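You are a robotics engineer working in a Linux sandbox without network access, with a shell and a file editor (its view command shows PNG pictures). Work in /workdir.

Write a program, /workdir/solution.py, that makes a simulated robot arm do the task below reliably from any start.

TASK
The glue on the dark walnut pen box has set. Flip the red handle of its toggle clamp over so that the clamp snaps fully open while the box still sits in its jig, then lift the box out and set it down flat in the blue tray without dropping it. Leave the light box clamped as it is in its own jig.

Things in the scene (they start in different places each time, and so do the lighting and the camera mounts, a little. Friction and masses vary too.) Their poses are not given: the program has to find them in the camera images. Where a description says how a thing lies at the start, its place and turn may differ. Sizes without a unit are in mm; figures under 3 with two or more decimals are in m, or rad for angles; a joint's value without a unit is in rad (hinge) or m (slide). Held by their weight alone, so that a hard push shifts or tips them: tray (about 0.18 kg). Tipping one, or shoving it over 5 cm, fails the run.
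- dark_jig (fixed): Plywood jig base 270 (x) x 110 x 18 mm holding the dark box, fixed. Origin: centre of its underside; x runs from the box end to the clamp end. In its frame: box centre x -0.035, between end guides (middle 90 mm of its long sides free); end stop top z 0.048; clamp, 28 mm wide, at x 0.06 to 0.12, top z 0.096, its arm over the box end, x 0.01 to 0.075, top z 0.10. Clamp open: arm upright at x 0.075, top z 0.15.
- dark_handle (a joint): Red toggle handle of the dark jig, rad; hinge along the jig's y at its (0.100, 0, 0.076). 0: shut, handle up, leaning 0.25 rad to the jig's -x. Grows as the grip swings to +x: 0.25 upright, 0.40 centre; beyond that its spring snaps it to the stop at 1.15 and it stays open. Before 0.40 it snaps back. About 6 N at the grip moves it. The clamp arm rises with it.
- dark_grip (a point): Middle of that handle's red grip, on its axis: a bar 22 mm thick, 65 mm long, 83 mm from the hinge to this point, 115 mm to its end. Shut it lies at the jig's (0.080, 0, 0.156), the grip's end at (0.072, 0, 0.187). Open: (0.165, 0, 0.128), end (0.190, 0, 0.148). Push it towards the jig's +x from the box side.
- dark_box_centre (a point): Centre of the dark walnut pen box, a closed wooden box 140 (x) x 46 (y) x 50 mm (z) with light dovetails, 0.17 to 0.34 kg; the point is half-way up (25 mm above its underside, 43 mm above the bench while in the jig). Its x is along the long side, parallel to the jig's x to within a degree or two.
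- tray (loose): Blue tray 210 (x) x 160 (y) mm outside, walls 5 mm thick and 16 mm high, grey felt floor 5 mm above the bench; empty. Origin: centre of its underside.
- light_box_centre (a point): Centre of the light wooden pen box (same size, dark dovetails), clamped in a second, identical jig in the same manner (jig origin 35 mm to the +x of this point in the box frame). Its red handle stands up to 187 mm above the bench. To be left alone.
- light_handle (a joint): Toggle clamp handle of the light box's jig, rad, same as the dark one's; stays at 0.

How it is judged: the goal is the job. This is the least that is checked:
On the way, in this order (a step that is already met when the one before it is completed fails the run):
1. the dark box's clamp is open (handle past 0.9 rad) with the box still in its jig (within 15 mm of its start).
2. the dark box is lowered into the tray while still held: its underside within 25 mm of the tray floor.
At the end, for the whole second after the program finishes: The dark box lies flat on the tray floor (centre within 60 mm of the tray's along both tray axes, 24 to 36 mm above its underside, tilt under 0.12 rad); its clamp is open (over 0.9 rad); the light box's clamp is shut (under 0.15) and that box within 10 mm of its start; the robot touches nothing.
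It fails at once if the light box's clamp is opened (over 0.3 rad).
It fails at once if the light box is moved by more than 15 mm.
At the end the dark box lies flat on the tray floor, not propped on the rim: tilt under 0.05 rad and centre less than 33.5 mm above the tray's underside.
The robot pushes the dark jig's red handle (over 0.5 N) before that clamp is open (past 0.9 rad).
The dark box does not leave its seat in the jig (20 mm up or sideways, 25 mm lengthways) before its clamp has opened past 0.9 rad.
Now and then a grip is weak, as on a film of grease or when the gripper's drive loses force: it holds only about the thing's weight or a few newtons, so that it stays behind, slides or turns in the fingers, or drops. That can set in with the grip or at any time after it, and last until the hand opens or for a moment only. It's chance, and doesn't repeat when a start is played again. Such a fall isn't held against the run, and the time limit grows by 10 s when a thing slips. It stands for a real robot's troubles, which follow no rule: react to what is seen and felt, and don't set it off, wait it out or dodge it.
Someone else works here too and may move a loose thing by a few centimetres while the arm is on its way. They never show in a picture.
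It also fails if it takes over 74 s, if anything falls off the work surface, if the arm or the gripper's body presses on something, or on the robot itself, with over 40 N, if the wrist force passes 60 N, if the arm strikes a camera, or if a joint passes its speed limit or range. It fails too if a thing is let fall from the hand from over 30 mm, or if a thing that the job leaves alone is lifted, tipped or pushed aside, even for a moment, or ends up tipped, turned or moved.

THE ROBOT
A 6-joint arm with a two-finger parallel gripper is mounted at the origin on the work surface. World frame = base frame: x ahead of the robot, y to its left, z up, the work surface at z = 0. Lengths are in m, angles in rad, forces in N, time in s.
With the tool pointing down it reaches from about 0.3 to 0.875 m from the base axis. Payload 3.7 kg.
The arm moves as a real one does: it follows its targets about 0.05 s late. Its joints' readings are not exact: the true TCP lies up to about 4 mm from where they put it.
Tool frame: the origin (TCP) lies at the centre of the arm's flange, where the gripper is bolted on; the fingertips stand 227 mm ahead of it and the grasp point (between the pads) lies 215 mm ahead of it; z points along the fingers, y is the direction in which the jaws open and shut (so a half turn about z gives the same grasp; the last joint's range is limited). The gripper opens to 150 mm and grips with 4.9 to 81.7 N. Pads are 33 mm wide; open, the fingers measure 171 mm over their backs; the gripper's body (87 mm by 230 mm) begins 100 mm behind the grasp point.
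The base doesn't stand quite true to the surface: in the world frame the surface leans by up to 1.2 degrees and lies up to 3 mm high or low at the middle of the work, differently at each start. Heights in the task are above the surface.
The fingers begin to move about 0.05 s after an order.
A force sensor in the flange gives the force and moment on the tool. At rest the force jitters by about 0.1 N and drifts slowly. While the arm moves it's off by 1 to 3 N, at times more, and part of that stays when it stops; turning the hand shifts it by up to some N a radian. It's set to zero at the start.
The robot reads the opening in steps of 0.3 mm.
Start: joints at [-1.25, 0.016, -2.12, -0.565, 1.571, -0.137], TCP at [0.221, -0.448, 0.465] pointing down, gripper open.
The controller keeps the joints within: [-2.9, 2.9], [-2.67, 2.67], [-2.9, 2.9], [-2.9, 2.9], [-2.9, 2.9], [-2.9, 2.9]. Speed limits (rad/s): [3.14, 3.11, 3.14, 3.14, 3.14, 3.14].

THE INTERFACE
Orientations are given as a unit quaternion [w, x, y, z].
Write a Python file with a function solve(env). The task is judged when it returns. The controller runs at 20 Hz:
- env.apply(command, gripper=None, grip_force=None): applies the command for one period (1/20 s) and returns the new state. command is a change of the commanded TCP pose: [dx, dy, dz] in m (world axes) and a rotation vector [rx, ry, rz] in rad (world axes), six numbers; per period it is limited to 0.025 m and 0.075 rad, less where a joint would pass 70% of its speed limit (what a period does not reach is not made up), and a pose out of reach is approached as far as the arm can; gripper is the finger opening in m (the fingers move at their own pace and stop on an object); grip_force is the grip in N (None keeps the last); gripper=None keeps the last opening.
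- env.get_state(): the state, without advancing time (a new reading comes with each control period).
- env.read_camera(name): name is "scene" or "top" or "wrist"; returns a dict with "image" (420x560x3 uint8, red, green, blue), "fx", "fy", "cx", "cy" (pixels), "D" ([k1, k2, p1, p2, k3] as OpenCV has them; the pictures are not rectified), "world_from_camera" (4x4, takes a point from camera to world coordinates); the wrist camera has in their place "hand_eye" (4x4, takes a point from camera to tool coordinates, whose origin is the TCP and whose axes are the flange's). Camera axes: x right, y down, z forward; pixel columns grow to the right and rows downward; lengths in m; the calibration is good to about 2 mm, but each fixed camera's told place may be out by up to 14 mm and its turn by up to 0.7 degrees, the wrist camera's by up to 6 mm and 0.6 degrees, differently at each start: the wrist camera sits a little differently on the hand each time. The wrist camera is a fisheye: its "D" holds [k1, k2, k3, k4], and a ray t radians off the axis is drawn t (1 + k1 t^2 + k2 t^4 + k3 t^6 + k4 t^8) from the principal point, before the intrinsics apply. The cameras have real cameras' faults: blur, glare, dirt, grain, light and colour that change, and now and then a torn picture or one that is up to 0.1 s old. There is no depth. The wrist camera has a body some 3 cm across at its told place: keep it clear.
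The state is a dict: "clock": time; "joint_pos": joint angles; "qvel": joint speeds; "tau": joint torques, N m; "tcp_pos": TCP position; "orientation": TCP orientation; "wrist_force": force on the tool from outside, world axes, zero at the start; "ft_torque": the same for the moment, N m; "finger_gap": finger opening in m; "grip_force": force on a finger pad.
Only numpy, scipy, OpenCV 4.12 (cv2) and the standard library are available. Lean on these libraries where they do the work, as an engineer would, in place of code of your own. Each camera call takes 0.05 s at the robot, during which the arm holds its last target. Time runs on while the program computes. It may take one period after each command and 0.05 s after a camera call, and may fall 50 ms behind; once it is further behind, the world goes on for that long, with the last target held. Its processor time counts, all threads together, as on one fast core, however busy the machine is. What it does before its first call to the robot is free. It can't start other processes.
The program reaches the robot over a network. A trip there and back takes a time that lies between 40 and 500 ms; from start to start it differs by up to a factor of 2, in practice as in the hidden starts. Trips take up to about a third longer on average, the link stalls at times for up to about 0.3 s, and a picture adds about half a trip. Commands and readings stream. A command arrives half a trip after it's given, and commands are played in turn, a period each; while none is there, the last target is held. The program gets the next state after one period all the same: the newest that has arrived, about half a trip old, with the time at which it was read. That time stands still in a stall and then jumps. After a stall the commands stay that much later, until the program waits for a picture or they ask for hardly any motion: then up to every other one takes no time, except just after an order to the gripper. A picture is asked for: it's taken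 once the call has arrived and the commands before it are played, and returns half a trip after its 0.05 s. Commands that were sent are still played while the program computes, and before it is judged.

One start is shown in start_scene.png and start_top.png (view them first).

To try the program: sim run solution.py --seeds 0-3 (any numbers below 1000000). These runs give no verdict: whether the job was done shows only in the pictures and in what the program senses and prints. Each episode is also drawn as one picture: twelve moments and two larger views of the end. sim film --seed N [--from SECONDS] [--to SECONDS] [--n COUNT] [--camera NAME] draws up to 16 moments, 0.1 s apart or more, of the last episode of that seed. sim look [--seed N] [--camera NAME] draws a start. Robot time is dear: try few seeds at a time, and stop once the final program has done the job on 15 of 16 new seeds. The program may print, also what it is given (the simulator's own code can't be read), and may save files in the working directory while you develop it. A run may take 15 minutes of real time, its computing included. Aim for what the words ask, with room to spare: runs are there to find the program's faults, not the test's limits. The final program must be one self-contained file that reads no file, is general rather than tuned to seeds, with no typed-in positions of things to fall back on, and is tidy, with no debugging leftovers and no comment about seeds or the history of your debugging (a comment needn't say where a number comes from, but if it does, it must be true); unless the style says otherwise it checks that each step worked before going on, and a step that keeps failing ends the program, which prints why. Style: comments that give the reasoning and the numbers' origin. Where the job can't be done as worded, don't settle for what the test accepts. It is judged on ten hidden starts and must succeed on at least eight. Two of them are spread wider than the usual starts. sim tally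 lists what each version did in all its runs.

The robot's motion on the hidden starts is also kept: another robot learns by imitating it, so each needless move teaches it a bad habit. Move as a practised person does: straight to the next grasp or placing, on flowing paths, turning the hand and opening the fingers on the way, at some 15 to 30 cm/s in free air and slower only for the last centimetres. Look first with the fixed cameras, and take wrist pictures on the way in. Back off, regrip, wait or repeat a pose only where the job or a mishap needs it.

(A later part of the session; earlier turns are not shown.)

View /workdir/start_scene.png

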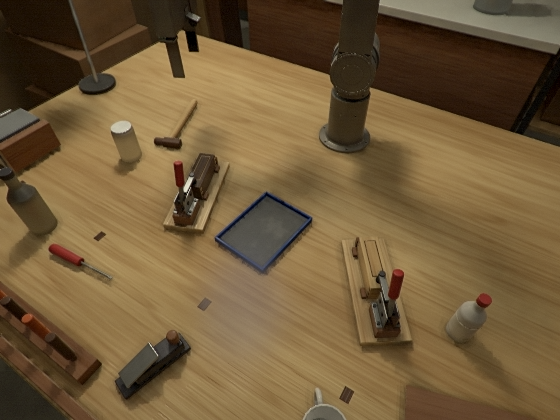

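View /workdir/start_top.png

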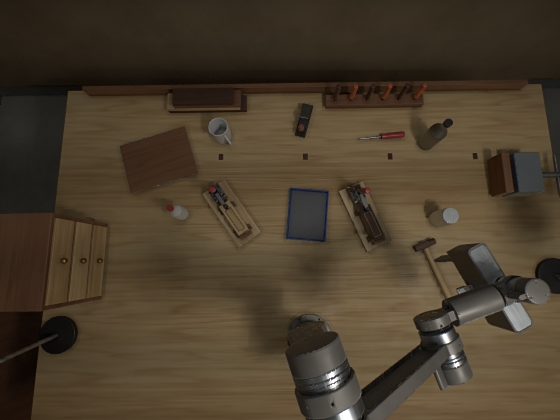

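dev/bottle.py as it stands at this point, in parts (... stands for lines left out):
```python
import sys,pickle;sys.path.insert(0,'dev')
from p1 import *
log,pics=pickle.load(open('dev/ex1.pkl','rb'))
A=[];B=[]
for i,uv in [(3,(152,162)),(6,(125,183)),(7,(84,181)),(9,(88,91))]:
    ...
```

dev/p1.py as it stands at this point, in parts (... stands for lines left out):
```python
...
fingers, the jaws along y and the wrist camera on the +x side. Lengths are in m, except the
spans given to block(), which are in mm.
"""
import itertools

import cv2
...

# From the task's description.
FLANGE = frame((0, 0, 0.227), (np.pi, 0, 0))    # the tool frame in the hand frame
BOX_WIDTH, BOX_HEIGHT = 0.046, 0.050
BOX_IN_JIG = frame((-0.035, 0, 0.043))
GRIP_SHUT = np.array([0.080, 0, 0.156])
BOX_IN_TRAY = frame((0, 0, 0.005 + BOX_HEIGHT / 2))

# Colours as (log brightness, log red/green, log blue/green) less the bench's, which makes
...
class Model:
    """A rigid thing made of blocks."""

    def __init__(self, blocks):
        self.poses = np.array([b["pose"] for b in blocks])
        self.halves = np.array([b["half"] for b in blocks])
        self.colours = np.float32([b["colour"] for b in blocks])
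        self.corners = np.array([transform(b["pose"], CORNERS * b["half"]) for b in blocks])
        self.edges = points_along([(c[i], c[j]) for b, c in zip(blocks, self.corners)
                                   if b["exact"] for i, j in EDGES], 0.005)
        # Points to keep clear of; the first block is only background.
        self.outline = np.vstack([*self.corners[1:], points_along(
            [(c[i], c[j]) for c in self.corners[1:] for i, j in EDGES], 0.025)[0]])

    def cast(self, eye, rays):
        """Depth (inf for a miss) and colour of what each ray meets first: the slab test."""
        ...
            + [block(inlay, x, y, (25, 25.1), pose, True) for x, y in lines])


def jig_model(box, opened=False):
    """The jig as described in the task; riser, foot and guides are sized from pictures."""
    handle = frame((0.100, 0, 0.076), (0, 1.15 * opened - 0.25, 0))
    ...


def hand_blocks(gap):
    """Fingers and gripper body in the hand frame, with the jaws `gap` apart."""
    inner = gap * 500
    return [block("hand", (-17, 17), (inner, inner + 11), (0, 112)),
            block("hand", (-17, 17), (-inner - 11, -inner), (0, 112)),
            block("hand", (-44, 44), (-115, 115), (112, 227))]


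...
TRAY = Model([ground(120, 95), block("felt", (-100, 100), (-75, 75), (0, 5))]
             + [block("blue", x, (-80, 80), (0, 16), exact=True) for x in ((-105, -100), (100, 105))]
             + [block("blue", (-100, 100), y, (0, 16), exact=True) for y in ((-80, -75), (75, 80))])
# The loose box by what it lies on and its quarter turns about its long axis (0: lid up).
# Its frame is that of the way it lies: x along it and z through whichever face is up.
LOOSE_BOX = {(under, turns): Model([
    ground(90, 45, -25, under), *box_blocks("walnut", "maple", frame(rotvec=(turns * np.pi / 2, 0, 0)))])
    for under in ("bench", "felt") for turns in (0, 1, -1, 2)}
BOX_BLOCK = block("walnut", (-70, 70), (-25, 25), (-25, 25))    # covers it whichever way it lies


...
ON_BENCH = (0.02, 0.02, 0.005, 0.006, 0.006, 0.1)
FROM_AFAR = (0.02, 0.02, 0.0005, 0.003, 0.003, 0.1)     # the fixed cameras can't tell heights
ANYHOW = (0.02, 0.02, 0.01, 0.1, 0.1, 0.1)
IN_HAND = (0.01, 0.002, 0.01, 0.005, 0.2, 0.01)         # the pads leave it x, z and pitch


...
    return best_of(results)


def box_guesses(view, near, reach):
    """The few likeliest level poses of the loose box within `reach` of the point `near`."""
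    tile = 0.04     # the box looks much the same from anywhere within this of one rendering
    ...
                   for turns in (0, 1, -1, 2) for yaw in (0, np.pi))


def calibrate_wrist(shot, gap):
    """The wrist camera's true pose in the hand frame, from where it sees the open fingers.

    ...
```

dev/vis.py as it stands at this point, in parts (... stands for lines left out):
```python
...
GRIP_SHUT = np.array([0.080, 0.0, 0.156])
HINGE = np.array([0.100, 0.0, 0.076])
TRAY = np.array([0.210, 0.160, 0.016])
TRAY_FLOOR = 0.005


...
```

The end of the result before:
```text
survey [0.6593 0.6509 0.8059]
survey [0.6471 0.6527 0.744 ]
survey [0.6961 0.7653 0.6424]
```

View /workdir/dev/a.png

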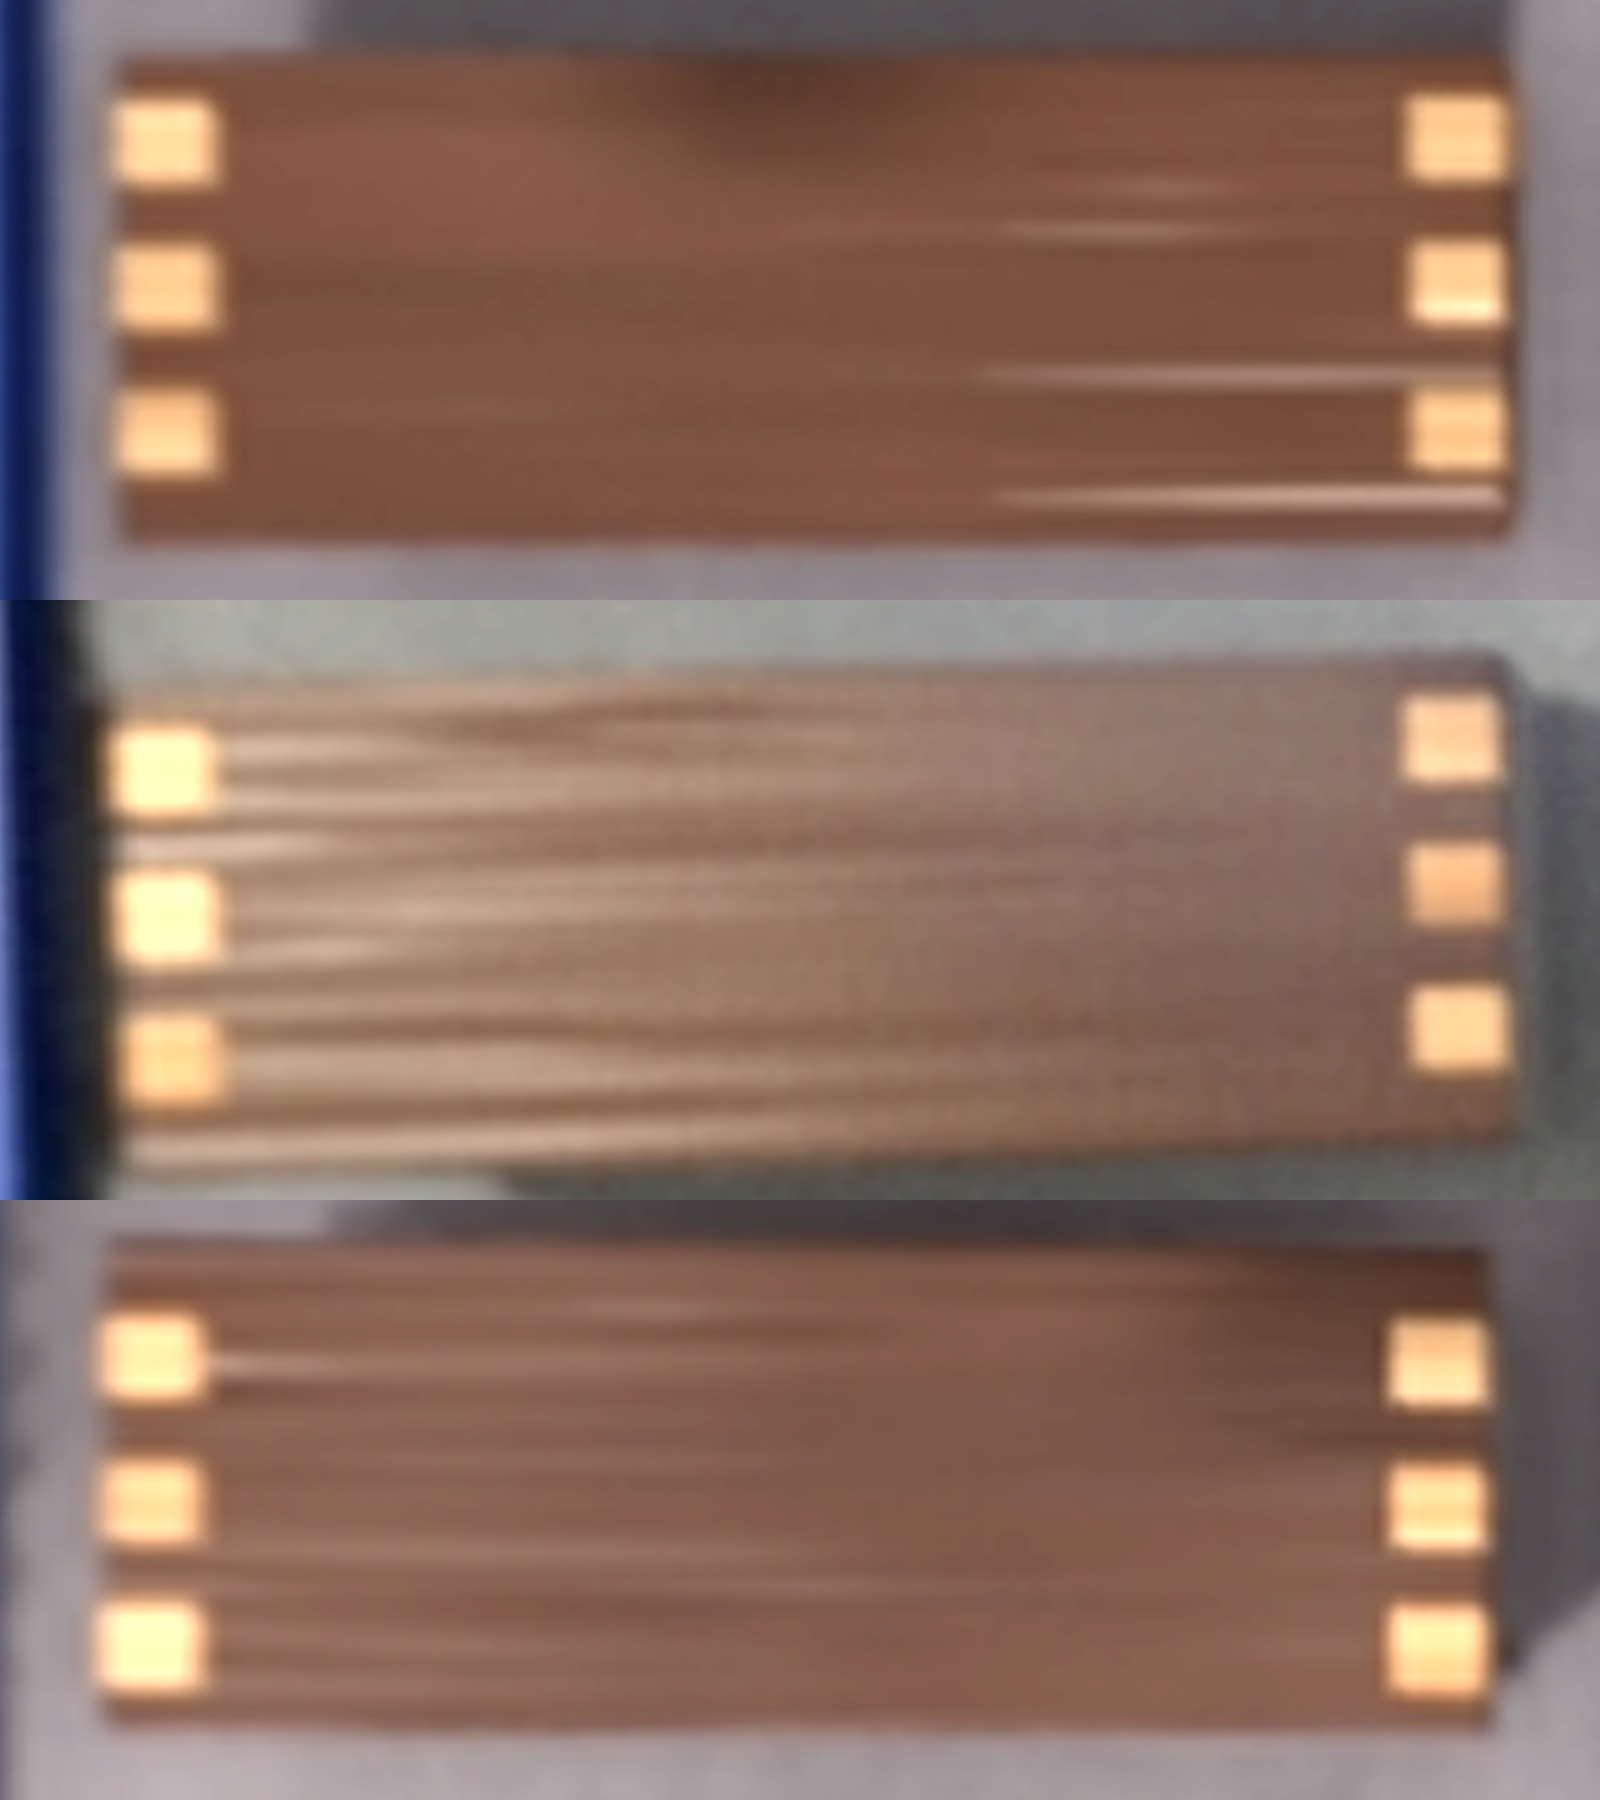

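```bash
cd /workdir; cat > dev/t4.py <<'E'
exec(open('dev/lg.py').read())
log,pics=pickle.load(open('dev/ex1.pkl','rb'))
ims=[]
for i,m,g in [(6,LIGHT_JIG,0),(7,LIGHT_JIG,0),(12,DARK_JIG,1)]:
    n,c,s=pics[i]
    T=frame(s['tcp_pos'],Rotation.from_quat(s['orientation'],scalar_first=True).as_rotvec())
    v=View(c,T@c['hand_eye']); v.clear[385:]=0
    p=[frame((.424,.127,0),(0,0,-.07)),frame((.49,-.29,0),(0,0,-.52))][g]
    p=locate(v,m,p,.03,.1)[1]@BOX_IN_JIG
    xs=np.arange(40,80,.1);zs=np.arange(35,-35,-.1);X,Z=np.meshgrid(xs/1000,zs/1000)
    im=cv2.remap(v.raw[...,::-1].copy(),np.float32(v.project(np.stack([X,X*0+.023,Z],-1),p)),None,cv2.INTER_CUBIC); ims.append(cv2.convertScaleAbs(im,alpha=1.6))
    for z in(100,350,600): cv2.line(ims[-1],(0,z),(100,z),(0,255,0))
sheet(ims,3)
E
export OMP_NUM_THREADS=1 OPENBLAS_NUM_THREADS=1; python3 dev/t4.py
```

View /workdir/dev/a.png

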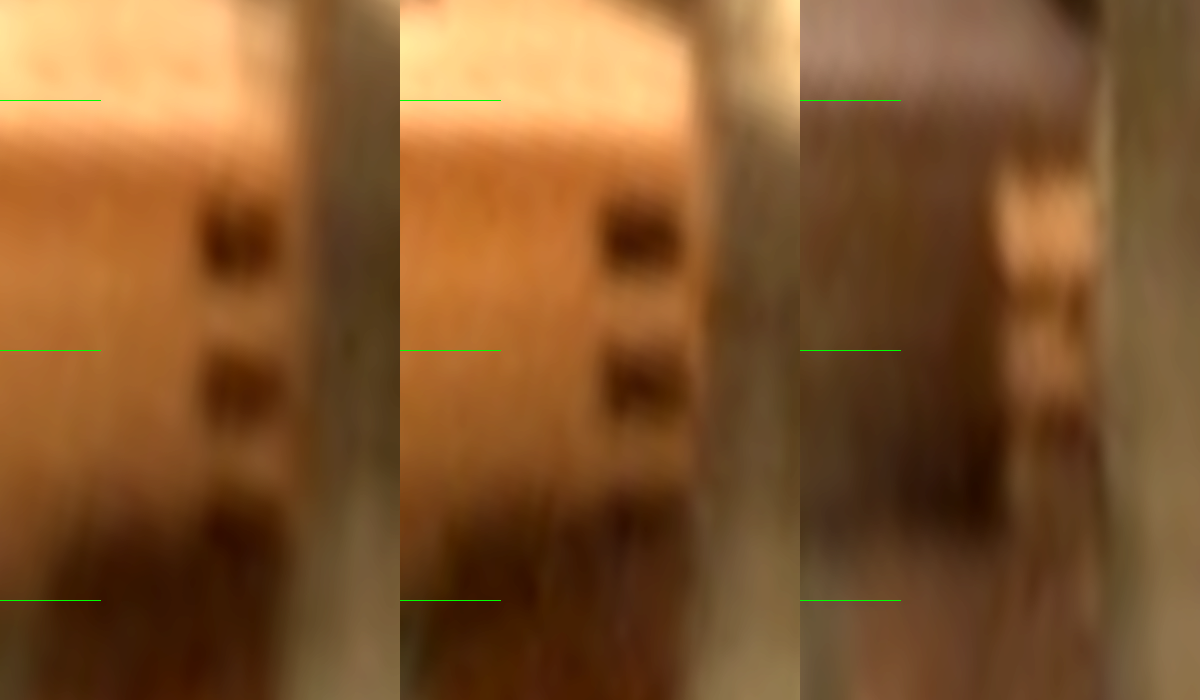

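```bash
cd /workdir; python3 - <<'E'
s=open('dev/p1.py').read()
def rep(a,b):
    global s
    assert a in s,a
    s=s.replace(a,b)
rep('BOX_WIDTH, BOX_HEIGHT = 0.046, 0.050','BOX_LENGTH, BOX_WIDTH, BOX_HEIGHT = 0.140, 0.046, 0.050')
rep('BOX_IN_TRAY = frame((0, 0, 0.005 + BOX_HEIGHT / 2))','TRAY_FLOOR = 0.005')
rep('def __init__(self, blocks):','def __init__(self, blocks, spacing=0.005):')
rep('for i, j in EDGES], 0.005)','for i, j in EDGES], spacing)')
rep('''        self.outline = np.vstack([*self.corners[1:], points_along(
            [(c[i], c[j]) for c in self.corners[1:] for i, j in EDGES], 0.025)[0]])
''','''        points = np.vstack([*self.corners[1:], points_along(
            [(c[i], c[j]) for c in self.corners[1:] for i, j in EDGES], 0.012)[0]])
        self.outline = points[np.unique(np.round(points / 0.008), axis=0, return_index=True)[1]]
''')
rep('''def jig_model''','''def loose_box_model(under, turns):
    """The walnut box on bench or felt, `turns` quarter turns about its length from lid up.

    Its frame is that of the way it lies: z goes through whichever face is up. The dovetails,
    measured in pictures, sit 1.5 mm towards the underside and so tell where the lid is.
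    """
    pose = frame(rotvec=(turns * np.pi / 2, 0, 0))
    dovetails = [block("maple", x, y, (z - 4, z + 4), pose, True) for x in ((-70, -60.5), (60.5, 70))
                 for y in ((-23.1, -23), (23, 23.1)) for z in (-16, -1.5, 13)]
    return Model([ground(90, 45, -25, under), *box_blocks("walnut", "maple", pose), *dovetails], 0.003)


def half_height(turns):
    return (BOX_WIDTH if turns % 2 else BOX_HEIGHT) / 2


def jig_model''')
rep('''            block("hand", (-44, 44), (-115, 115), (112, 227))]''','''            block("hand", (-44, 44), (-115, 115), (112, 227)),
            block("hand", (55, 97), (-20, 20), (187, 227)),     # the wrist camera
            block("hand", (-45, 45), (-45, 45), (227, 330))]    # the wrist''')
rep('"""Fingers and gripper body in the hand frame','"""Fingers, gripper body and so on in the hand frame')
a=s.index('# The loose box by what');b=s.index('BOX_BLOCK =')
s=s[:a]+'''LOOSE_BOX = {(under, turns): loose_box_model(under, turns)
             for under in ("bench", "felt") for turns in (0, 1, -1, 2)}
PLAIN_BOX = Model([ground(90, 45, -25), block("walnut", (-70, 70), (-24, 24), (-24, 24), exact=True)])
'''+s[b:]
rep('IN_HAND = (0.01, 0.002, 0.01, 0.005, 0.2, 0.01)         # the pads leave it x, z and pitch','IN_HAND = ((0.01, 0.002, 0.01), (0.005, 0.2, 0.01))     # in the hand frame: pads fix the rest')
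a=s.index('def box_guesses');b=s.index('def calibrate_wrist')
s=s[:a]+'''def box_guesses(view, near, rings):
    """The likeliest level poses of the loose box in `rings` rings of tiles round `near`."""
    tile = 0.08     # the box looks much the same anywhere in a tile: one rendering per turn
    offsets = np.arange(-rings, rings + 1) * tile
    wiggle = grid(spread(tile / 2, 9), spread(tile / 2, 9))
    guesses = [best_of(match(view, PLAIN_BOX, upright(near + (x, y, 0), yaw), wiggle, 200)
                       for yaw in np.radians(np.arange(0, 180, 15)))
               for x in offsets for y in offsets]
    distinct = []
    for _, pose in ranked(guesses):
        if all(np.linalg.norm(pose[:3, 3] - other[:3, 3]) > 0.03 for other in distinct):
            distinct.append(pose)
    return distinct[:2 + rings]


def fit_box(view, pose, under, floor):
    """Fit the loose box, which may lie raised, propped or rolled over: (score, pose, turns).

    `floor` is the height of what it would lie on if it lay flat.
    """
    eye = view.pose[:3, 3]
    flat = upright(eye + (pose[:3, 3] - eye) * (floor + 0.024 - eye[2]) / (pose[2, 3] - eye[2]), heading(pose))
    flat = leaning = home_in(view, PLAIN_BOX, flat, 0.012, 0.15)[1]
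    for scale in (1, 0.5):
        # Raising it along the line of sight keeps it in place in the picture.
        sight = unit(np.linalg.solve(leaning, view.pose)[:3, 3]) * scale
        tilts = grid(roll=spread(0.3 * scale, 3), pitch=spread(0.4 * scale, 5))
        moves = np.vstack([frame(sight * rise) @ tilts for rise in (0, 0.012, 0.03, 0.06)])
        leaning = home_in(view, PLAIN_BOX, match(view, PLAIN_BOX, leaning, moves)[1], 0.003, 0.04)[1]
    # First the face that is up, then which way round the box lies.
    starts = [(flat, ON_BENCH, 0), (flat, ANYHOW, 0.04), (leaning, ANYHOW, 0.04)]
    fits = []
    for turns, yaw in ((0, 0), (0, np.pi), (1, 0), (-1, 0), (2, 0)):
        for start, sigma, doubt in starts:
            score, fit = confirm(view, LOOSE_BOX[under, turns], start @ upright((0, 0, 0), yaw), sigma)
            if fit[2, 3] > floor + 0.015:
                # The bare underside has no marks to miss, so it matches other faces too well.
                fits.append((score - doubt - 0.12 * (turns == 2), fit, turns))
    global DBG; DBG=fits  #DEV
    return best_of(fits or [(0, pose, 0)])


'''+s[b:]
rep("    # First the face that is up, then which way round the box lies.\n","    # Lying flat is by far the likeliest, so the freer fits have to be clearly better.\n")
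open('dev/p1.py','w').write(s)

s=open('dev/p2.py').read()
s=s[:s.index('# ---------------------------------------------------------------- the job')]
rep('''    least = np.inf
''','''    least = np.inf
    obstacles, poses = np.float32(obstacles), np.float32(poses)
''');rep('placed = poses @ b["pose"]','placed = poses @ np.float32(b["pose"])');rep('- b["half"], 0)','- np.float32(b["half"]), 0)')
s+='''# ---------------------------------------------------------------- the job

SURE = 0.48             # score from which a fit is believed
GRIP_FORCE = 18         # N: five times the heaviest box's weight, yet it yields in a knock
OPEN_GAP = 0.085        # 20 mm of room each side of the box
FULL_GAP = 0.150        # 5 mm of room at each of its ends
PUSH_GAP = 0.008        # nearly shut: the two fingers make a face 29 mm wide
GRASP_DEPTH = 0.007     # fingertips below the box's centre: the pads cover 32 mm of it
SAFE_HEIGHT = 0.22      # fingertips 33 mm above the red handles
LOW_HEIGHT = 0.105      # gripper body 30 mm above the red handles
INNER_RADIUS = 0.32     # the arm can't point down much nearer to its base
BLOCKED = 10            # cost from which a way counts as too tight to take
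# A box on its side is gripped with the hand leaning this far towards its lid, and set down
# leaning as far the other way. That leaves it 26 degrees from lid up, well past its balance
# at 43, so it settles flat, and keeps the gripper's body higher than a full quarter turn.
RIGHTING_LEAN = np.radians(32)

# hand: its pose; held: the box in the hand frame; width: the box between the pads;
# gap: the opening on the way in; roll: quarter turns (-1, 0, 1) to take off the box.
Grasp = namedtuple("Grasp", "hand held width gap roll")


def above(pose, height):
    return upright((*pose[:2, 3], height), heading(pose))


def twist(hand):
    """The hand's turn from pointing away from the base, which the last joint has to supply."""
    return wrap(heading(hand) - np.arctan2(hand[1, 3], hand[0, 3]))


def turn_cost(start, goal):
    """Cost of turning the hand, which must stay within the last joint's 2.9 rad."""
    turn = abs(twist(goal) - twist(start))
    return 0.1 * turn + BLOCKED * (abs(twist(goal)) > 2.4 or turn > 2.9)


def shortfall(room, wanted):
    """Cost of having less room than wanted: a millimetre counts as 3 cm of detour."""
    return 30 * max(wanted - room, 0) + BLOCKED * (room < wanted / 4)


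def cheapest(options, extra_cost):
    """The (cost, option) with the least total, working out the extra cost only where it matters."""
    best = (np.inf, None)
    for cost, option in sorted(options, key=lambda item: item[0]):
        if cost >= best[0]:
            break
        best = min(best, (cost + extra_cost(option), option), key=lambda item: item[0])
    return best


class Job:
    def __init__(self, env):
        self.arm = Arm(env)
        self.jig = self.light_jig = self.tray = None
        self.box = None     # where the box was last known to be
        self.turns = 0      # its quarter turns from lid up
        self.grasp = None

    def run(self):
        self.arm.calibrate()
        self.survey()
        self.approach()
        self.open_clamp()
        self.box = self.jig @ BOX_IN_JIG
        for attempt in range(5):
            placed = self.reach(careful=attempt > 0) and self.carry() and self.set_down()
            self.find_box()
            if placed and self.box_in_tray() and self.turns == 0:
                print("done: the box lies flat in the tray")
                return
            print("the box doesn't lie lid up in the tray yet: picking it up again")
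        raise Failure("the box couldn't be brought to lie lid up in the tray")

    # ---- finding things

    def survey(self):
        for _ in range(3):
            views = self.arm.fixed_views()
            scores, poses = zip(*find_jigs(views), find_tray(views))
            print('survey',np.array(scores))  #DEV
            if min(scores) > 0.4:   # below SURE, as one of the two views may be spoilt
                self.jig, self.light_jig, self.tray = poses
                return
        raise Failure("the fixed cameras don't show both jigs and the tray")

    def update_tray(self, view, reach):
        """Look for the tray anew, as someone may have moved it."""
        score, pose = locate(view, TRAY, self.tray, reach, 0.25)
        print('tray %.2f'%score,pose[:3,3],pose[:3,3]-self.tray[:3,3])  #DEV
        if score > SURE:
            self.tray = pose
        return score > SURE

    def update_light_jig(self, view):
        score, pose = locate(view, LIGHT_JIG, self.light_jig, 0.02, 0.05)
        if score > SURE:
            self.light_jig = pose

    def support(self, pose):
        """What a box at this place would lie on, and the height of that."""
        x, y, _ = np.linalg.solve(self.tray, pose)[:3, 3]
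        if abs(x) < 0.105 and abs(y) < 0.08:
            return "felt", self.tray[2, 3] + TRAY_FLOOR
        x, y, _ = np.linalg.solve(self.jig, pose)[:3, 3]
        if abs(x) < 0.135 and abs(y) < 0.055:
            return "bench", self.jig[2, 3] + 0.018
        return "bench", (self.jig[2, 3] + self.tray[2, 3]) / 2

    def search(self, view, rings):
        """The best fit of the loose box round its last place; the light box is blanked out."""
        view.hide([BOX_BLOCK], self.light_jig @ BOX_IN_JIG)
        near = np.array([*self.box[:2, 3], self.jig[2, 3] + 0.03])
        return best_of(fit_box(view, pose, *self.support(pose)) for pose in box_guesses(view, near, rings))

    def accept_box(self, view, fit, least):
        score, pose, turns = fit
        print('box %.2f'%score,pose[:3,3],Rotation.from_matrix(pose[:3,:3]).as_euler('xyz'),turns)  #DEV
        if score > least:
            self.box, self.turns = pose, turns
            view.hide([BOX_BLOCK], pose)
            self.update_tray(view, 0.04)
        return score > least

    def find_box(self):
        """Find the box after it has left the hand, looking wider only if that's needed."""
        arm = self.arm
        view = arm.look()
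        model = LOOSE_BOX[self.support(self.box)[0], self.turns]
        if self.grasp.roll == 0 and self.accept_box(
                view, (*locate(view, model, self.box, 0.012, 0.1), self.turns), SURE + 0.1):
            return
        if self.accept_box(view, self.search(view, 1), SURE + 0.1):
            return
        for attempt in range(3):
            if attempt:
                score, pose, _ = best_of(self.search(fixed, 4) for fixed in arm.fixed_views())
                self.box = pose if score > 0.4 else self.box
            # From behind and above, the fingers hide none of it.
            vantage = upright((*self.box[:2, 3], SAFE_HEIGHT), heading(arm.target)) @ frame((-0.05, 0, 0))
            self.travel(vantage, gap=FULL_GAP if attempt else None)
            view = arm.look()
            self.update_light_jig(view)
            if self.accept_box(view, self.search(view, 3), SURE):
                return
        raise Failure("the box can't be found")

    def box_in_tray(self):
        """Whether all of the box is within the walls, where nothing can prop it up."""
        corners = transform(np.linalg.solve(self.tray, self.box), CORNERS * (0.07, 0.023, 0.025))
        return bool((np.abs(corners[:, :2]) < (0.098, 0.073)).all())

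    # ---- keeping clear

    def crowding(self, poses, blocks, lowest=0.0):
        """The cost of passing near the parts of the jigs above the height `lowest`.

        The light jig gets the wider berth: it must not be touched and is less well known.
        """
        cost = 0
        for model, pose, wanted in ((EMPTY_JIG, self.jig, 0.015), (LIGHT_JIG, self.light_jig, 0.028)):
            points = transform(pose, model.outline[model.outline[:, 2] > lowest])
            cost += shortfall(clearance(poses, blocks, points), wanted)
        return cost

    def travel(self, goal, **options):
        """Move the empty hand to `goal` above everything, going round the base."""
        start, end = self.arm.target[:3, 3], goal[:3, 3]
        low = start[2] < SAFE_HEIGHT - 0.02
        vias = [((*start[:2], end[2]), 0.04)] if low else []
        way = (end - start)[:2]
        share = np.clip(-start[:2] @ way / (way @ way + 1e-9), 0, 1)
        nearest = start[:2] + share * way
        if 0.15 < share < 0.85 and np.linalg.norm(nearest) < INNER_RADIUS:
            vias.append(((*(unit(nearest) * (INNER_RADIUS + 0.03)), end[2]), 0.2))
        self.arm.move(goal, vias, turning=(0.4 * low, 1), **options)

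    # ---- the clamp

    def in_jig(self, x, z):
        return upright(transform(self.jig, (x, 0, z)), heading(self.jig))

    def approach(self):
        """Go to the start of the push and measure the jig from there, in full view."""
        self.travel(self.in_jig(-0.07, SAFE_HEIGHT), gap=PUSH_GAP)
        for attempt in range(4):
            view = self.arm.look()
            score, pose = locate(view, DARK_JIG, self.jig, 0.03 + 0.02 * attempt, 0.1 + 0.1 * attempt)
            as_light, light_pose = confirm(view, LIGHT_JIG, pose, ON_BENCH)
            print('jig %.2f %.2f'%(score,as_light),pose[:3,3],pose[:3,3]-self.jig[:3,3])  #DEV
            if as_light > max(score, SURE):
                print("this is the light box: going to the other jig")
                self.jig, self.light_jig = self.light_jig, light_pose
                self.travel(self.in_jig(-0.07, SAFE_HEIGHT))
            elif score > SURE:
                self.jig = pose
                self.update_light_jig(view)
                return
        raise Failure("the wrist camera doesn't show the dark box in its jig")

    def seen_open(self):
        view = self.arm.look()
        opened, shut = (match(view, model, self.jig, count=1500)[0] for model in (OPEN_JIG, DARK_JIG))
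        print('open %.2f %.2f'%(opened,shut))  #DEV
        return opened > max(shut + 0.1, 0.4)

    def open_clamp(self):
        """Push the handle over its centre with the edge of the fingers.

        At a height of 166 mm they overlap the handle by 21 mm and pass 16 mm above the rising
        clamp arm. They meet the handle at x = 45 mm and have it at its centre at 86 mm; at
        108 mm it's at about 0.6 rad, and the spring has taken over.
        """
        arm = self.arm
        for attempt, (end, height) in enumerate(((0.108, 0.166), (0.120, 0.162), (0.130, 0.160))):
            if attempt:
                print("the clamp hasn't opened: pushing again")
                self.approach()
            behind = self.in_jig(0, height)[:3, 3]
            arm.move(self.in_jig(end, height), [(behind, 0.05)], ending=(end - 0.038, 0.09), until=arm.bump(30))
            if any(self.seen_open() for _ in range(3)):     # a single picture may be spoilt
                return
        raise Failure("the clamp won't open")

    # ---- planning

    def way_in(self, hand):
        """The route to a grasp: back over the upright clamp arm if need be, then straight down."""
        start = self.arm.target[:3, 3]
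        if np.linalg.norm(hand[:2, 3] - start[:2]) > 0.02:
            via = ((*hand[:2, 3], max(start[2] + 0.008, hand[2, 3] + 0.06)), 0.09)
        else:
            via = (hand[:3, 3] + (0, 0, 0.045), 0.01)
        return route(self.arm.target, [via], hand, (0, 0.55))

    def choose_grasp(self):
        """Across the box's middle; by its ends if it has rolled over or that is too tight."""
        box = self.box if tilt(self.box) > 0.08 else above(self.box, self.box[2, 3])
        unrighted = 1.0 * (self.turns != 0)     # the cost of leaving that to a further grasp
        options = []

        def offer(cost, in_box, width, gap, roll=0):
            grasp = Grasp(box @ in_box, np.linalg.inv(in_box), width, gap, roll)
            options.append((cost + turn_cost(self.arm.target, grasp.hand), grasp))

        for yaw, depth in itertools.product((0, np.pi), (GRASP_DEPTH, -0.003)):
            shallow = 10 * (GRASP_DEPTH - depth)
            for x, gap in itertools.product((0, -0.02, 0.02), (OPEN_GAP, 0.066)):
                offer(unrighted + shallow + 5 * abs(x) + 3 * (OPEN_GAP - gap),
                      upright((x, 0, -depth), yaw), 2 * half_height(self.turns + 1), gap)
            ends = upright((0, 0, 0.002 - depth), yaw + np.pi / 2)
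            for lean in (0, -0.3, 0.3):
                offer(unrighted + shallow + 0.4 + abs(lean), frame(rotvec=(lean, 0, 0)) @ ends, BOX_LENGTH, FULL_GAP)
            for roll in {0: (), 2: (-1, 1)}.get(self.turns, (self.turns,)):
                offer(shallow, frame(rotvec=(roll * RIGHTING_LEAN, 0, 0)) @ ends, BOX_LENGTH, FULL_GAP, roll)

        def tightness(grasp):
            poses, blocks = self.way_in(grasp.hand)[::-16], hand_blocks(grasp.gap)
            walls = clearance(poses[:3], blocks, transform(self.tray, TRAY.outline))
            return self.crowding(poses, blocks) + shortfall(walls, 0.005) + self.choose_place(grasp)[0]

        cost, grasp = cheapest(options, tightness)
        print('grasp cost %.3f'%cost,grasp[2:],np.linalg.inv(grasp.held)[:3,3])  #DEV
        if cost >= BLOCKED:
            raise Failure("the box lies where the gripper can't get at it")
        return grasp

    def choose_place(self, grasp):
        """(cost, (box, hand)) for the release: mid-tray, unless the gripper would crowd a jig."""
        roll = -2 * RIGHTING_LEAN * grasp.roll
        height = half_height(self.turns) * np.cos(roll) + half_height(self.turns + 1) * abs(np.sin(roll))
        middle = upright(transform(self.tray, (0, 0, TRAY_FLOOR + height)), heading(self.tray))
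        options = []
        for flip, y, turn in itertools.product((0, np.pi), (0, -0.012, 0.012, -0.024, 0.024), (0, -0.2, 0.2)):
            box = middle @ upright((0, y, 0), flip + turn)
            hand = box @ frame(rotvec=(roll, 0, 0)) @ np.linalg.inv(grasp.held)
            options.append((2 * abs(y) + 0.5 * abs(turn) + turn_cost(grasp.hand, hand), (box, hand)))
        return cheapest(options, lambda place: self.crowding(place[1][None], hand_blocks(grasp.gap)))

    def plan_carry(self):
        """The route up and over the tray, as low and as straight as the jigs allow."""
        floor, start = max(self.jig[2, 3], self.tray[2, 3]), self.arm.target[:3, 3]
        goal = above(self.choose_place(self.grasp)[1][1], floor + LOW_HEIGHT)
        way = (goal[:3, 3] - start)[:2]
        length, across = np.linalg.norm(way), unit(way)[::-1] * (-1, 1)
        load = hand_blocks(self.grasp.width)[2:3] + [{**BOX_BLOCK, "pose": self.grasp.held}]
        load += hand_blocks(self.grasp.width)[:2]

        def path(option):
            height, bow = option
            z = max(floor + height, start[2] + 0.06)
            vias = [((*start[:2], z), z - start[2] - 0.03)]     # 30 mm straight up clears the end stop
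            if abs(bow) > 0.01:
                vias.append(((*(start[:2] + way / 2 + bow * across), z), 0.2))
            if z > goal[2, 3] + 0.03:
                vias.append(((*goal[:2, 3], z), 0.06))
            return route(self.arm.target, vias, goal, (min(0.6, 0.06 / (length + 0.07)), 0.95))

        def tightness(option):
            poses = path(option)[::7]
            radii = np.linalg.norm(poses[:, :2, 3], axis=1)
            return (self.crowding(poses, load, lowest=0.055)
                    + shortfall(radii.min(), min(INNER_RADIUS, radii[0], radii[-1])))

        # Should the box slip, a fall from low down is gentler: height costs twice its length.
        options = [(2 * height + np.hypot(length, 2 * bow) - length, (height, bow))
                   for height in (LOW_HEIGHT, 0.125, 0.155, 0.24) for bow in spread(0.16, 13)]
        print('carry',np.hstack(cheapest(options, tightness)))  #DEV2
        return path(cheapest(options, tightness)[1])

    # ---- the box

    def reach(self, careful):
        """Come down round the box, opening the fingers on the way."""
        arm = self.arm
        self.grasp = self.choose_grasp()
        if self.grasp.gap == FULL_GAP or (careful and np.linalg.norm((self.box - arm.target)[:2, 3]) > 0.07):
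            # There's little room, or the box was seen from afar: measure it from right above.
            self.travel(above(self.grasp.hand, SAFE_HEIGHT), gap=self.grasp.gap)
            view = arm.look()
            self.update_light_jig(view)
            self.accept_box(view, fit_box(view, self.box, *self.support(self.box)), SURE)
            self.grasp = self.choose_grasp()
        # A fallen box may lie otherwise than it seems: creep, so that a bump stays under 60 N.
        ending = (0.04, 0.025) if careful else (0.02, 0.08)
        if arm.follow(self.way_in(self.grasp.hand), gap=self.grasp.gap, ending=ending, until=arm.bump(12)):
            return True
        print("the fingers met something on the way down")
        self.let_go()
        return False

    def dropped(self):
        return self.arm.gap < self.grasp.width - 0.007

    def await_grip(self, unloaded):
        """Wait for a firm grip, giving way sideways if one finger meets the box first."""
        arm = self.arm
        jaws = arm.target[:3, 1]
        for _ in range(24):
            push = (arm.force - unloaded) @ jaws
            if self.dropped():
                return False
            if arm.state["grip_force"] > 0.6 * GRIP_FORCE and arm.gap < self.grasp.width + 0.006 and abs(push) < 8:
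                return True
            arm.step(frame(jaws * 4e-5 * push * (abs(push) > 4)) @ arm.target)
        return False

    def let_go(self):
        """Open the fingers and, once they're off the box, rise to where it can be seen."""
        arm = self.arm
        arm.step(gap=self.grasp.gap)
        for _ in range(15):
            if arm.gap > self.grasp.width + 0.007:
                break
            arm.step()
        arm.move(above(arm.target, max(arm.target[2, 3], self.box[2, 3] + 0.1)), turning=(0.4, 1))

    def note_loss(self):
        """The box has slipped out: it's either where it was to be or somewhere below the hand."""
        print("the box slipped out of the fingers")
        last = self.arm.measured() @ self.grasp.held
        if np.linalg.norm((last - self.box)[:2, 3]) > 0.03:
            self.box = above(last, self.box[2, 3])
        self.let_go()

    def carry(self):
        """Grip the box and bring it over the tray."""
        arm = self.arm
        unloaded = arm.force
        arm.step(gap=self.grasp.width - 0.016, grip=GRIP_FORCE)
        poses = self.plan_carry()   # while the fingers close
        if not self.await_grip(unloaded):
            print("the grip didn't take")
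            self.let_go()
            return False
        poses[:, :3, 3] += np.outer(np.linspace(1, 0, len(poses)), arm.target[:3, 3] - poses[0, :3, 3])
        knocked = arm.bump(25)
        if arm.follow(poses, CARRY_SPEED, until=lambda: self.dropped() or knocked()):
            return True
        if not self.dropped():
            raise Failure("the box caught on something on its way to the tray")
        self.note_loss()
        return False

    def check_hold(self, view):
        """Measure where the box sits in the fingers: it may have slid or turned."""
        held, model = self.grasp.held, LOOSE_BOX["felt", self.turns]
        expected, axes = self.arm.measured() @ held, frame(rotvec=rotvec_of(held))
        slips = axes.T @ grid(x=spread(0.012, 3), z=np.linspace(-0.03, 0, 7), pitch=spread(0.6, 13)) @ axes
        sigma = (np.array(IN_HAND) @ np.abs(axes[:3, :3])).ravel()
        score, pose = best_of(confirm(view, model, guess, sigma)
                              for guess in (expected, match(view, model, expected, slips)[1]))
        change = np.linalg.solve(expected, pose)
        print('hold %.2f'%score,change[:3,3],rotvec_of(change))  #DEV
        if score > SURE:
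            turned = tilt(change) > 0.08    # its tilt is only measured to about 0.05 rad
            self.grasp = self.grasp._replace(held=held @ (change if turned else frame(change[:3, 3])))
            if turned or np.linalg.norm(change[:3, 3]) > 0.006:
                print("the box has shifted in the fingers: allowing for that")

    def set_down(self):
        """Lower the box until the tray's floor is felt, and let go."""
        arm = self.arm
        for attempt in range(3):
            view = arm.look()
            if self.dropped():
                self.note_loss()
                return False
            self.check_hold(view)
            view.hide([BOX_BLOCK], arm.measured() @ self.grasp.held)
            if self.update_tray(view, 0.06 + 0.03 * attempt):
                break
        else:
            raise Failure("the wrist camera doesn't show the tray")
        self.box, goal = self.choose_place(self.grasp)[1]
        print('place',np.linalg.solve(self.tray,self.box)[:3,3])  #DEV
        # The floor's height is known to about 3 mm, so creep from 6 mm above it to 7 mm below.
        weight = arm.force[2]
        touched = not arm.move(frame((0, 0, -0.007)) @ goal, [(goal[:3, 3] + (0, 0, 0.04), 0.02)],
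                               turning=(0, 0.6), ending=(0.013, 0.018),
                               until=lambda: arm.force[2] - weight > 5 or self.dropped())
        print('touch',touched,arm.measured()[2,3]-goal[2,3])  #DEV
        if self.dropped():
            self.note_loss()
            return False
        if touched:     # take back the commands that were still on their way
            overshoot = np.clip(arm.measured()[2, 3] - arm.target[2, 3], 0, 0.01)
            arm.step(frame((0, 0, overshoot)) @ arm.target, gap=self.grasp.gap)
        self.let_go()
        return True


def solve(env):
    try:
        Job(env).run()
    except Failure as reason:
        print("giving up:", reason)
'''
rep("        print('carry',np.hstack(cheapest(options, tightness)))  #DEV2\n        return path(cheapest(options, tightness)[1])","        best = cheapest(options, tightness)\n        print('carry',np.hstack(best))  #DEV\n        return path(best[1])")
rep('''        load = hand_blocks(self.grasp.width)[2:3] + [{**BOX_BLOCK, "pose": self.grasp.held}]
        load += hand_blocks(self.grasp.width)[:2]
''','''        load = hand_blocks(self.grasp.width)[:3] + [{**BOX_BLOCK, "pose": self.grasp.held}]
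''')
rep("FREE_SPEED = 0.28       # m/s in free air\n","FREE_SPEED = 0.28       # m/s in free air\nCARRY_SPEED = 0.22      # m/s with the box, which then tumbles less if it slips\n")
open('dev/p2.py','w').write(s)
E
sed -i 's/^import itertools/import itertools\nfrom collections import namedtuple/' dev/p1.py
sh dev/mk.sh
cat > dev/t5.py <<'E'
exec(open('dev/lg.py').read())
ims=[]
for k in '65501 77140 66372 83967 80271 63143 61835 54615'.split():
    e,j,view=load(k)
    for i in range(5,len(e.pics)):
        if e.pics[i][0]!='wrist':continue
        v=view(i)
        if j.arm.gap<.07: continue
        j.update_light_jig(v); j.box=j.arm.measured()
        t=time.process_time();s,p,tu=j.search(v,3);t=time.process_time()-t
        fit_box(v,p,*j.support(p))
        print(k,i,'%.2fs %.2f'%(t,s),p[:3,3],'floor %.3f'%j.support(p)[1],Rotation.from_matrix(p[:3,:3]).as_euler('xyz').round(2),tu,{q:round(float(max([f[0] for f in sol.DBG if f[2]==q]+[0])),2) for q in(0,1,-1,2)})
        ims.append(overlay(v,LOOSE_BOX['bench',tu],p,330,f'{k} {i} {tu}'))
        j.box,j.turns=p,tu
        try:
            t=time.process_time();j.choose_grasp();print('   %.2fs'%(time.process_time()-t))
        except Failure as f: print(f)
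sheet(ims,6)
E
export OMP_NUM_THREADS=1 OPENBLAS_NUM_THREADS=1; python3 dev/t5.py | grep -v survey
```

View /workdir/dev/a.png

```text
65501 5 0.92s 0.72 [0.4597 0.1717 0.0506] floor -0.000 [-0.33 -0.01  0.04] -1 {0: 0.42, 1: 0.49, -1: 0.46, 2: 0.34}
grasp cost 1.606 (0.14, 0.15, 0) [-0.     0.    -0.005]
   0.07s
65501 6 0.78s 0.55 [0.4578 0.1717 0.0217] floor -0.000 [-0.    0.    0.06] 1 {0: 0.36, 1: 0.56, -1: 0.53, 2: 0.39}
grasp cost 1.927 (0.14, 0.15, 0) [-0.     0.    -0.005]
   0.09s
77140 5 1.08s 0.55 [ 0.5442 -0.1962  0.023 ] floor 0.000 [ 0.    0.   -0.04] 1 {0: 0.37, 1: 0.55, -1: 0.53, 2: 0.32}
grasp cost 0.140 (0.14, 0.15, 1) [-0.      0.0026 -0.0042]
   0.01s
77140 6 1.09s 0.75 [ 0.5451 -0.2013  0.0247] floor 0.000 [-0.    0.   -0.15] -1 {0: 0.43, 1: 0.65, -1: 0.75, 2: 0.46}
grasp cost 0.154 (0.14, 0.15, -1) [ 0.     -0.0026 -0.0042]
   0.01s
66372 5 0.91s 0.61 [0.4075 0.0015 0.0477] floor 0.003 [-0.    0.   -0.07] 2 {0: 0.47, 1: 0.6, -1: 0.56, 2: 0.61}
grasp cost 0.205 (0.14, 0.15, -1) [ 0.     -0.0026 -0.0042]
   0.02s
66372 6 0.97s 0.60 [0.3987 0.0009 0.0323] floor 0.003 [-0.   -0.   -0.06] 1 {0: 0.44, 1: 0.61, -1: 0.59, 2: 0.5}
grasp cost 0.714 (0.14, 0.15, 1) [-0.      0.0026 -0.0042]
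   0.02s
66372 7 0.87s 0.57 [ 0.399  -0.0001  0.0298] floor 0.003 [ 0.   -0.   -0.07] 1 {0: 0.44, 1: 0.57, -1: 0.57, 2: 0.56}
grasp cost 0.563 (0.14, 0.15, 1) [-0.      0.0026 -0.0042]
   0.03s
66372 9 1.14s 0.42 [ 0.5921 -0.163   0.0356] floor 0.003 [-0.1   0.02  2.94] 1 {0: 0.29, 1: 0.38, -1: 0.37, 2: 0.23}
grasp cost 2.531 (0.14, 0.15, 0) [-0.      0.0015  0.0048]
   0.11s
83967 6 1.01s 0.52 [0.8279 0.0846 0.0391] floor 0.000 [-0.42  0.02  2.42] 1 {0: 0.47, 1: 0.45, -1: 0.45, 2: 0.38}
grasp cost 0.157 (0.14, 0.15, 1) [-0.      0.0026 -0.0042]
   0.01s
83967 7 0.93s 0.32 [0.5076 0.1261 0.0273] floor 0.000 [0.   0.   0.06] -1 {0: 0.32, 1: 0.3, -1: 0.32, 2: 0.24}
grasp cost 10.995 (0.14, 0.15, -1) [ 0.     -0.0026 -0.0042]
the box lies where the gripper can't get at it
83967 8 1.07s 0.45 [0.8363 0.1582 0.0263] floor 0.000 [0.   0.   0.85] -1 {0: 0.44, 1: 0.37, -1: 0.37, 2: 0.32}
grasp cost 0.232 (0.14, 0.15, -1) [ 0.     -0.0026 -0.0042]
   0.01s
83967 9 0.86s 0.32 [0.5102 0.1353 0.0201] floor 0.000 [-0.56 -0.04 -0.07] -1 {0: 0.31, 1: 0.3, -1: 0.33, 2: 0.24}
grasp cost 11.001 (0.14, 0.15, -1) [ 0.     -0.0026 -0.0042]
the box lies where the gripper can't get at it
83967 11 1.01s 0.47 [0.8392 0.0976 0.02  ] floor 0.000 [-0.14 -0.01  2.43] 1 {0: 0.46, 1: 0.49, -1: 0.42, 2: 0.39}
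grasp cost 0.159 (0.14, 0.15, 1) [-0.      0.0026 -0.0042]
   0.01s
80271 5 1.02s 0.76 [ 0.4842 -0.1068  0.0365] floor -0.001 [ 0.02 -0.03 -0.07] 1 {0: 0.65, 1: 0.73, -1: 0.55, 2: 0.58}
grasp cost 0.161 (0.14, 0.15, 1) [-0.      0.0026 -0.0042]
   0.01s
80271 6 0.96s 0.72 [ 0.4828 -0.1028  0.0265] floor -0.001 [ 0.   -0.   -0.04] -1 {0: 0.46, 1: 0.48, -1: 0.49, 2: 0.41}
grasp cost 1.154 (0.05, 0.085, 0) [-0.02   0.    -0.007]
   0.03s
63143 5 0.93s 0.90 [ 0.434  -0.0351  0.0221] floor 0.001 [-0.   -0.    0.18] -1 {0: 0.52, 1: 0.75, -1: 0.9, 2: 0.76}
grasp cost 0.247 (0.14, 0.15, -1) [-0.      0.0026  0.0042]
   0.01s
63143 6 0.83s 0.87 [ 0.4356 -0.0372  0.023 ] floor 0.001 [-0.06 -0.01  0.18] -1 {0: 0.43, 1: 0.68, -1: 0.87, 2: 0.51}
grasp cost 0.245 (0.14, 0.15, -1) [ 0.     -0.0026 -0.0042]
   0.01s
63143 8 1.05s 0.42 [0.5992 0.024  0.0247] floor 0.001 [-0.    0.    2.64] 1 {0: 0.35, 1: 0.39, -1: 0.4, 2: 0.28}
grasp cost 2.582 (0.14, 0.15, 0) [-0.      0.0015  0.0048]
   0.10s
61835 6 0.90s 0.50 [0.5569 0.0981 0.0207] floor -0.003 [0.  0.  2.9] 0 {0: 0.5, 1: 0.5, -1: 0.5, 2: 0.38}
grasp cost 10.845 (0.046, 0.085, 0) [-0.    -0.     0.003]
the box lies where the gripper can't get at it
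54615 6 0.90s 0.40 [ 0.7208 -0.4897  0.079 ] floor -0.001 [-0.03 -0.34  2.31] 0 {0: 0.36, 1: 0.37, -1: 0.38, 2: 0.33}
grasp cost 0.151 (0.046, 0.085, 0) [-0.    -0.    -0.007]
   0.01s
```

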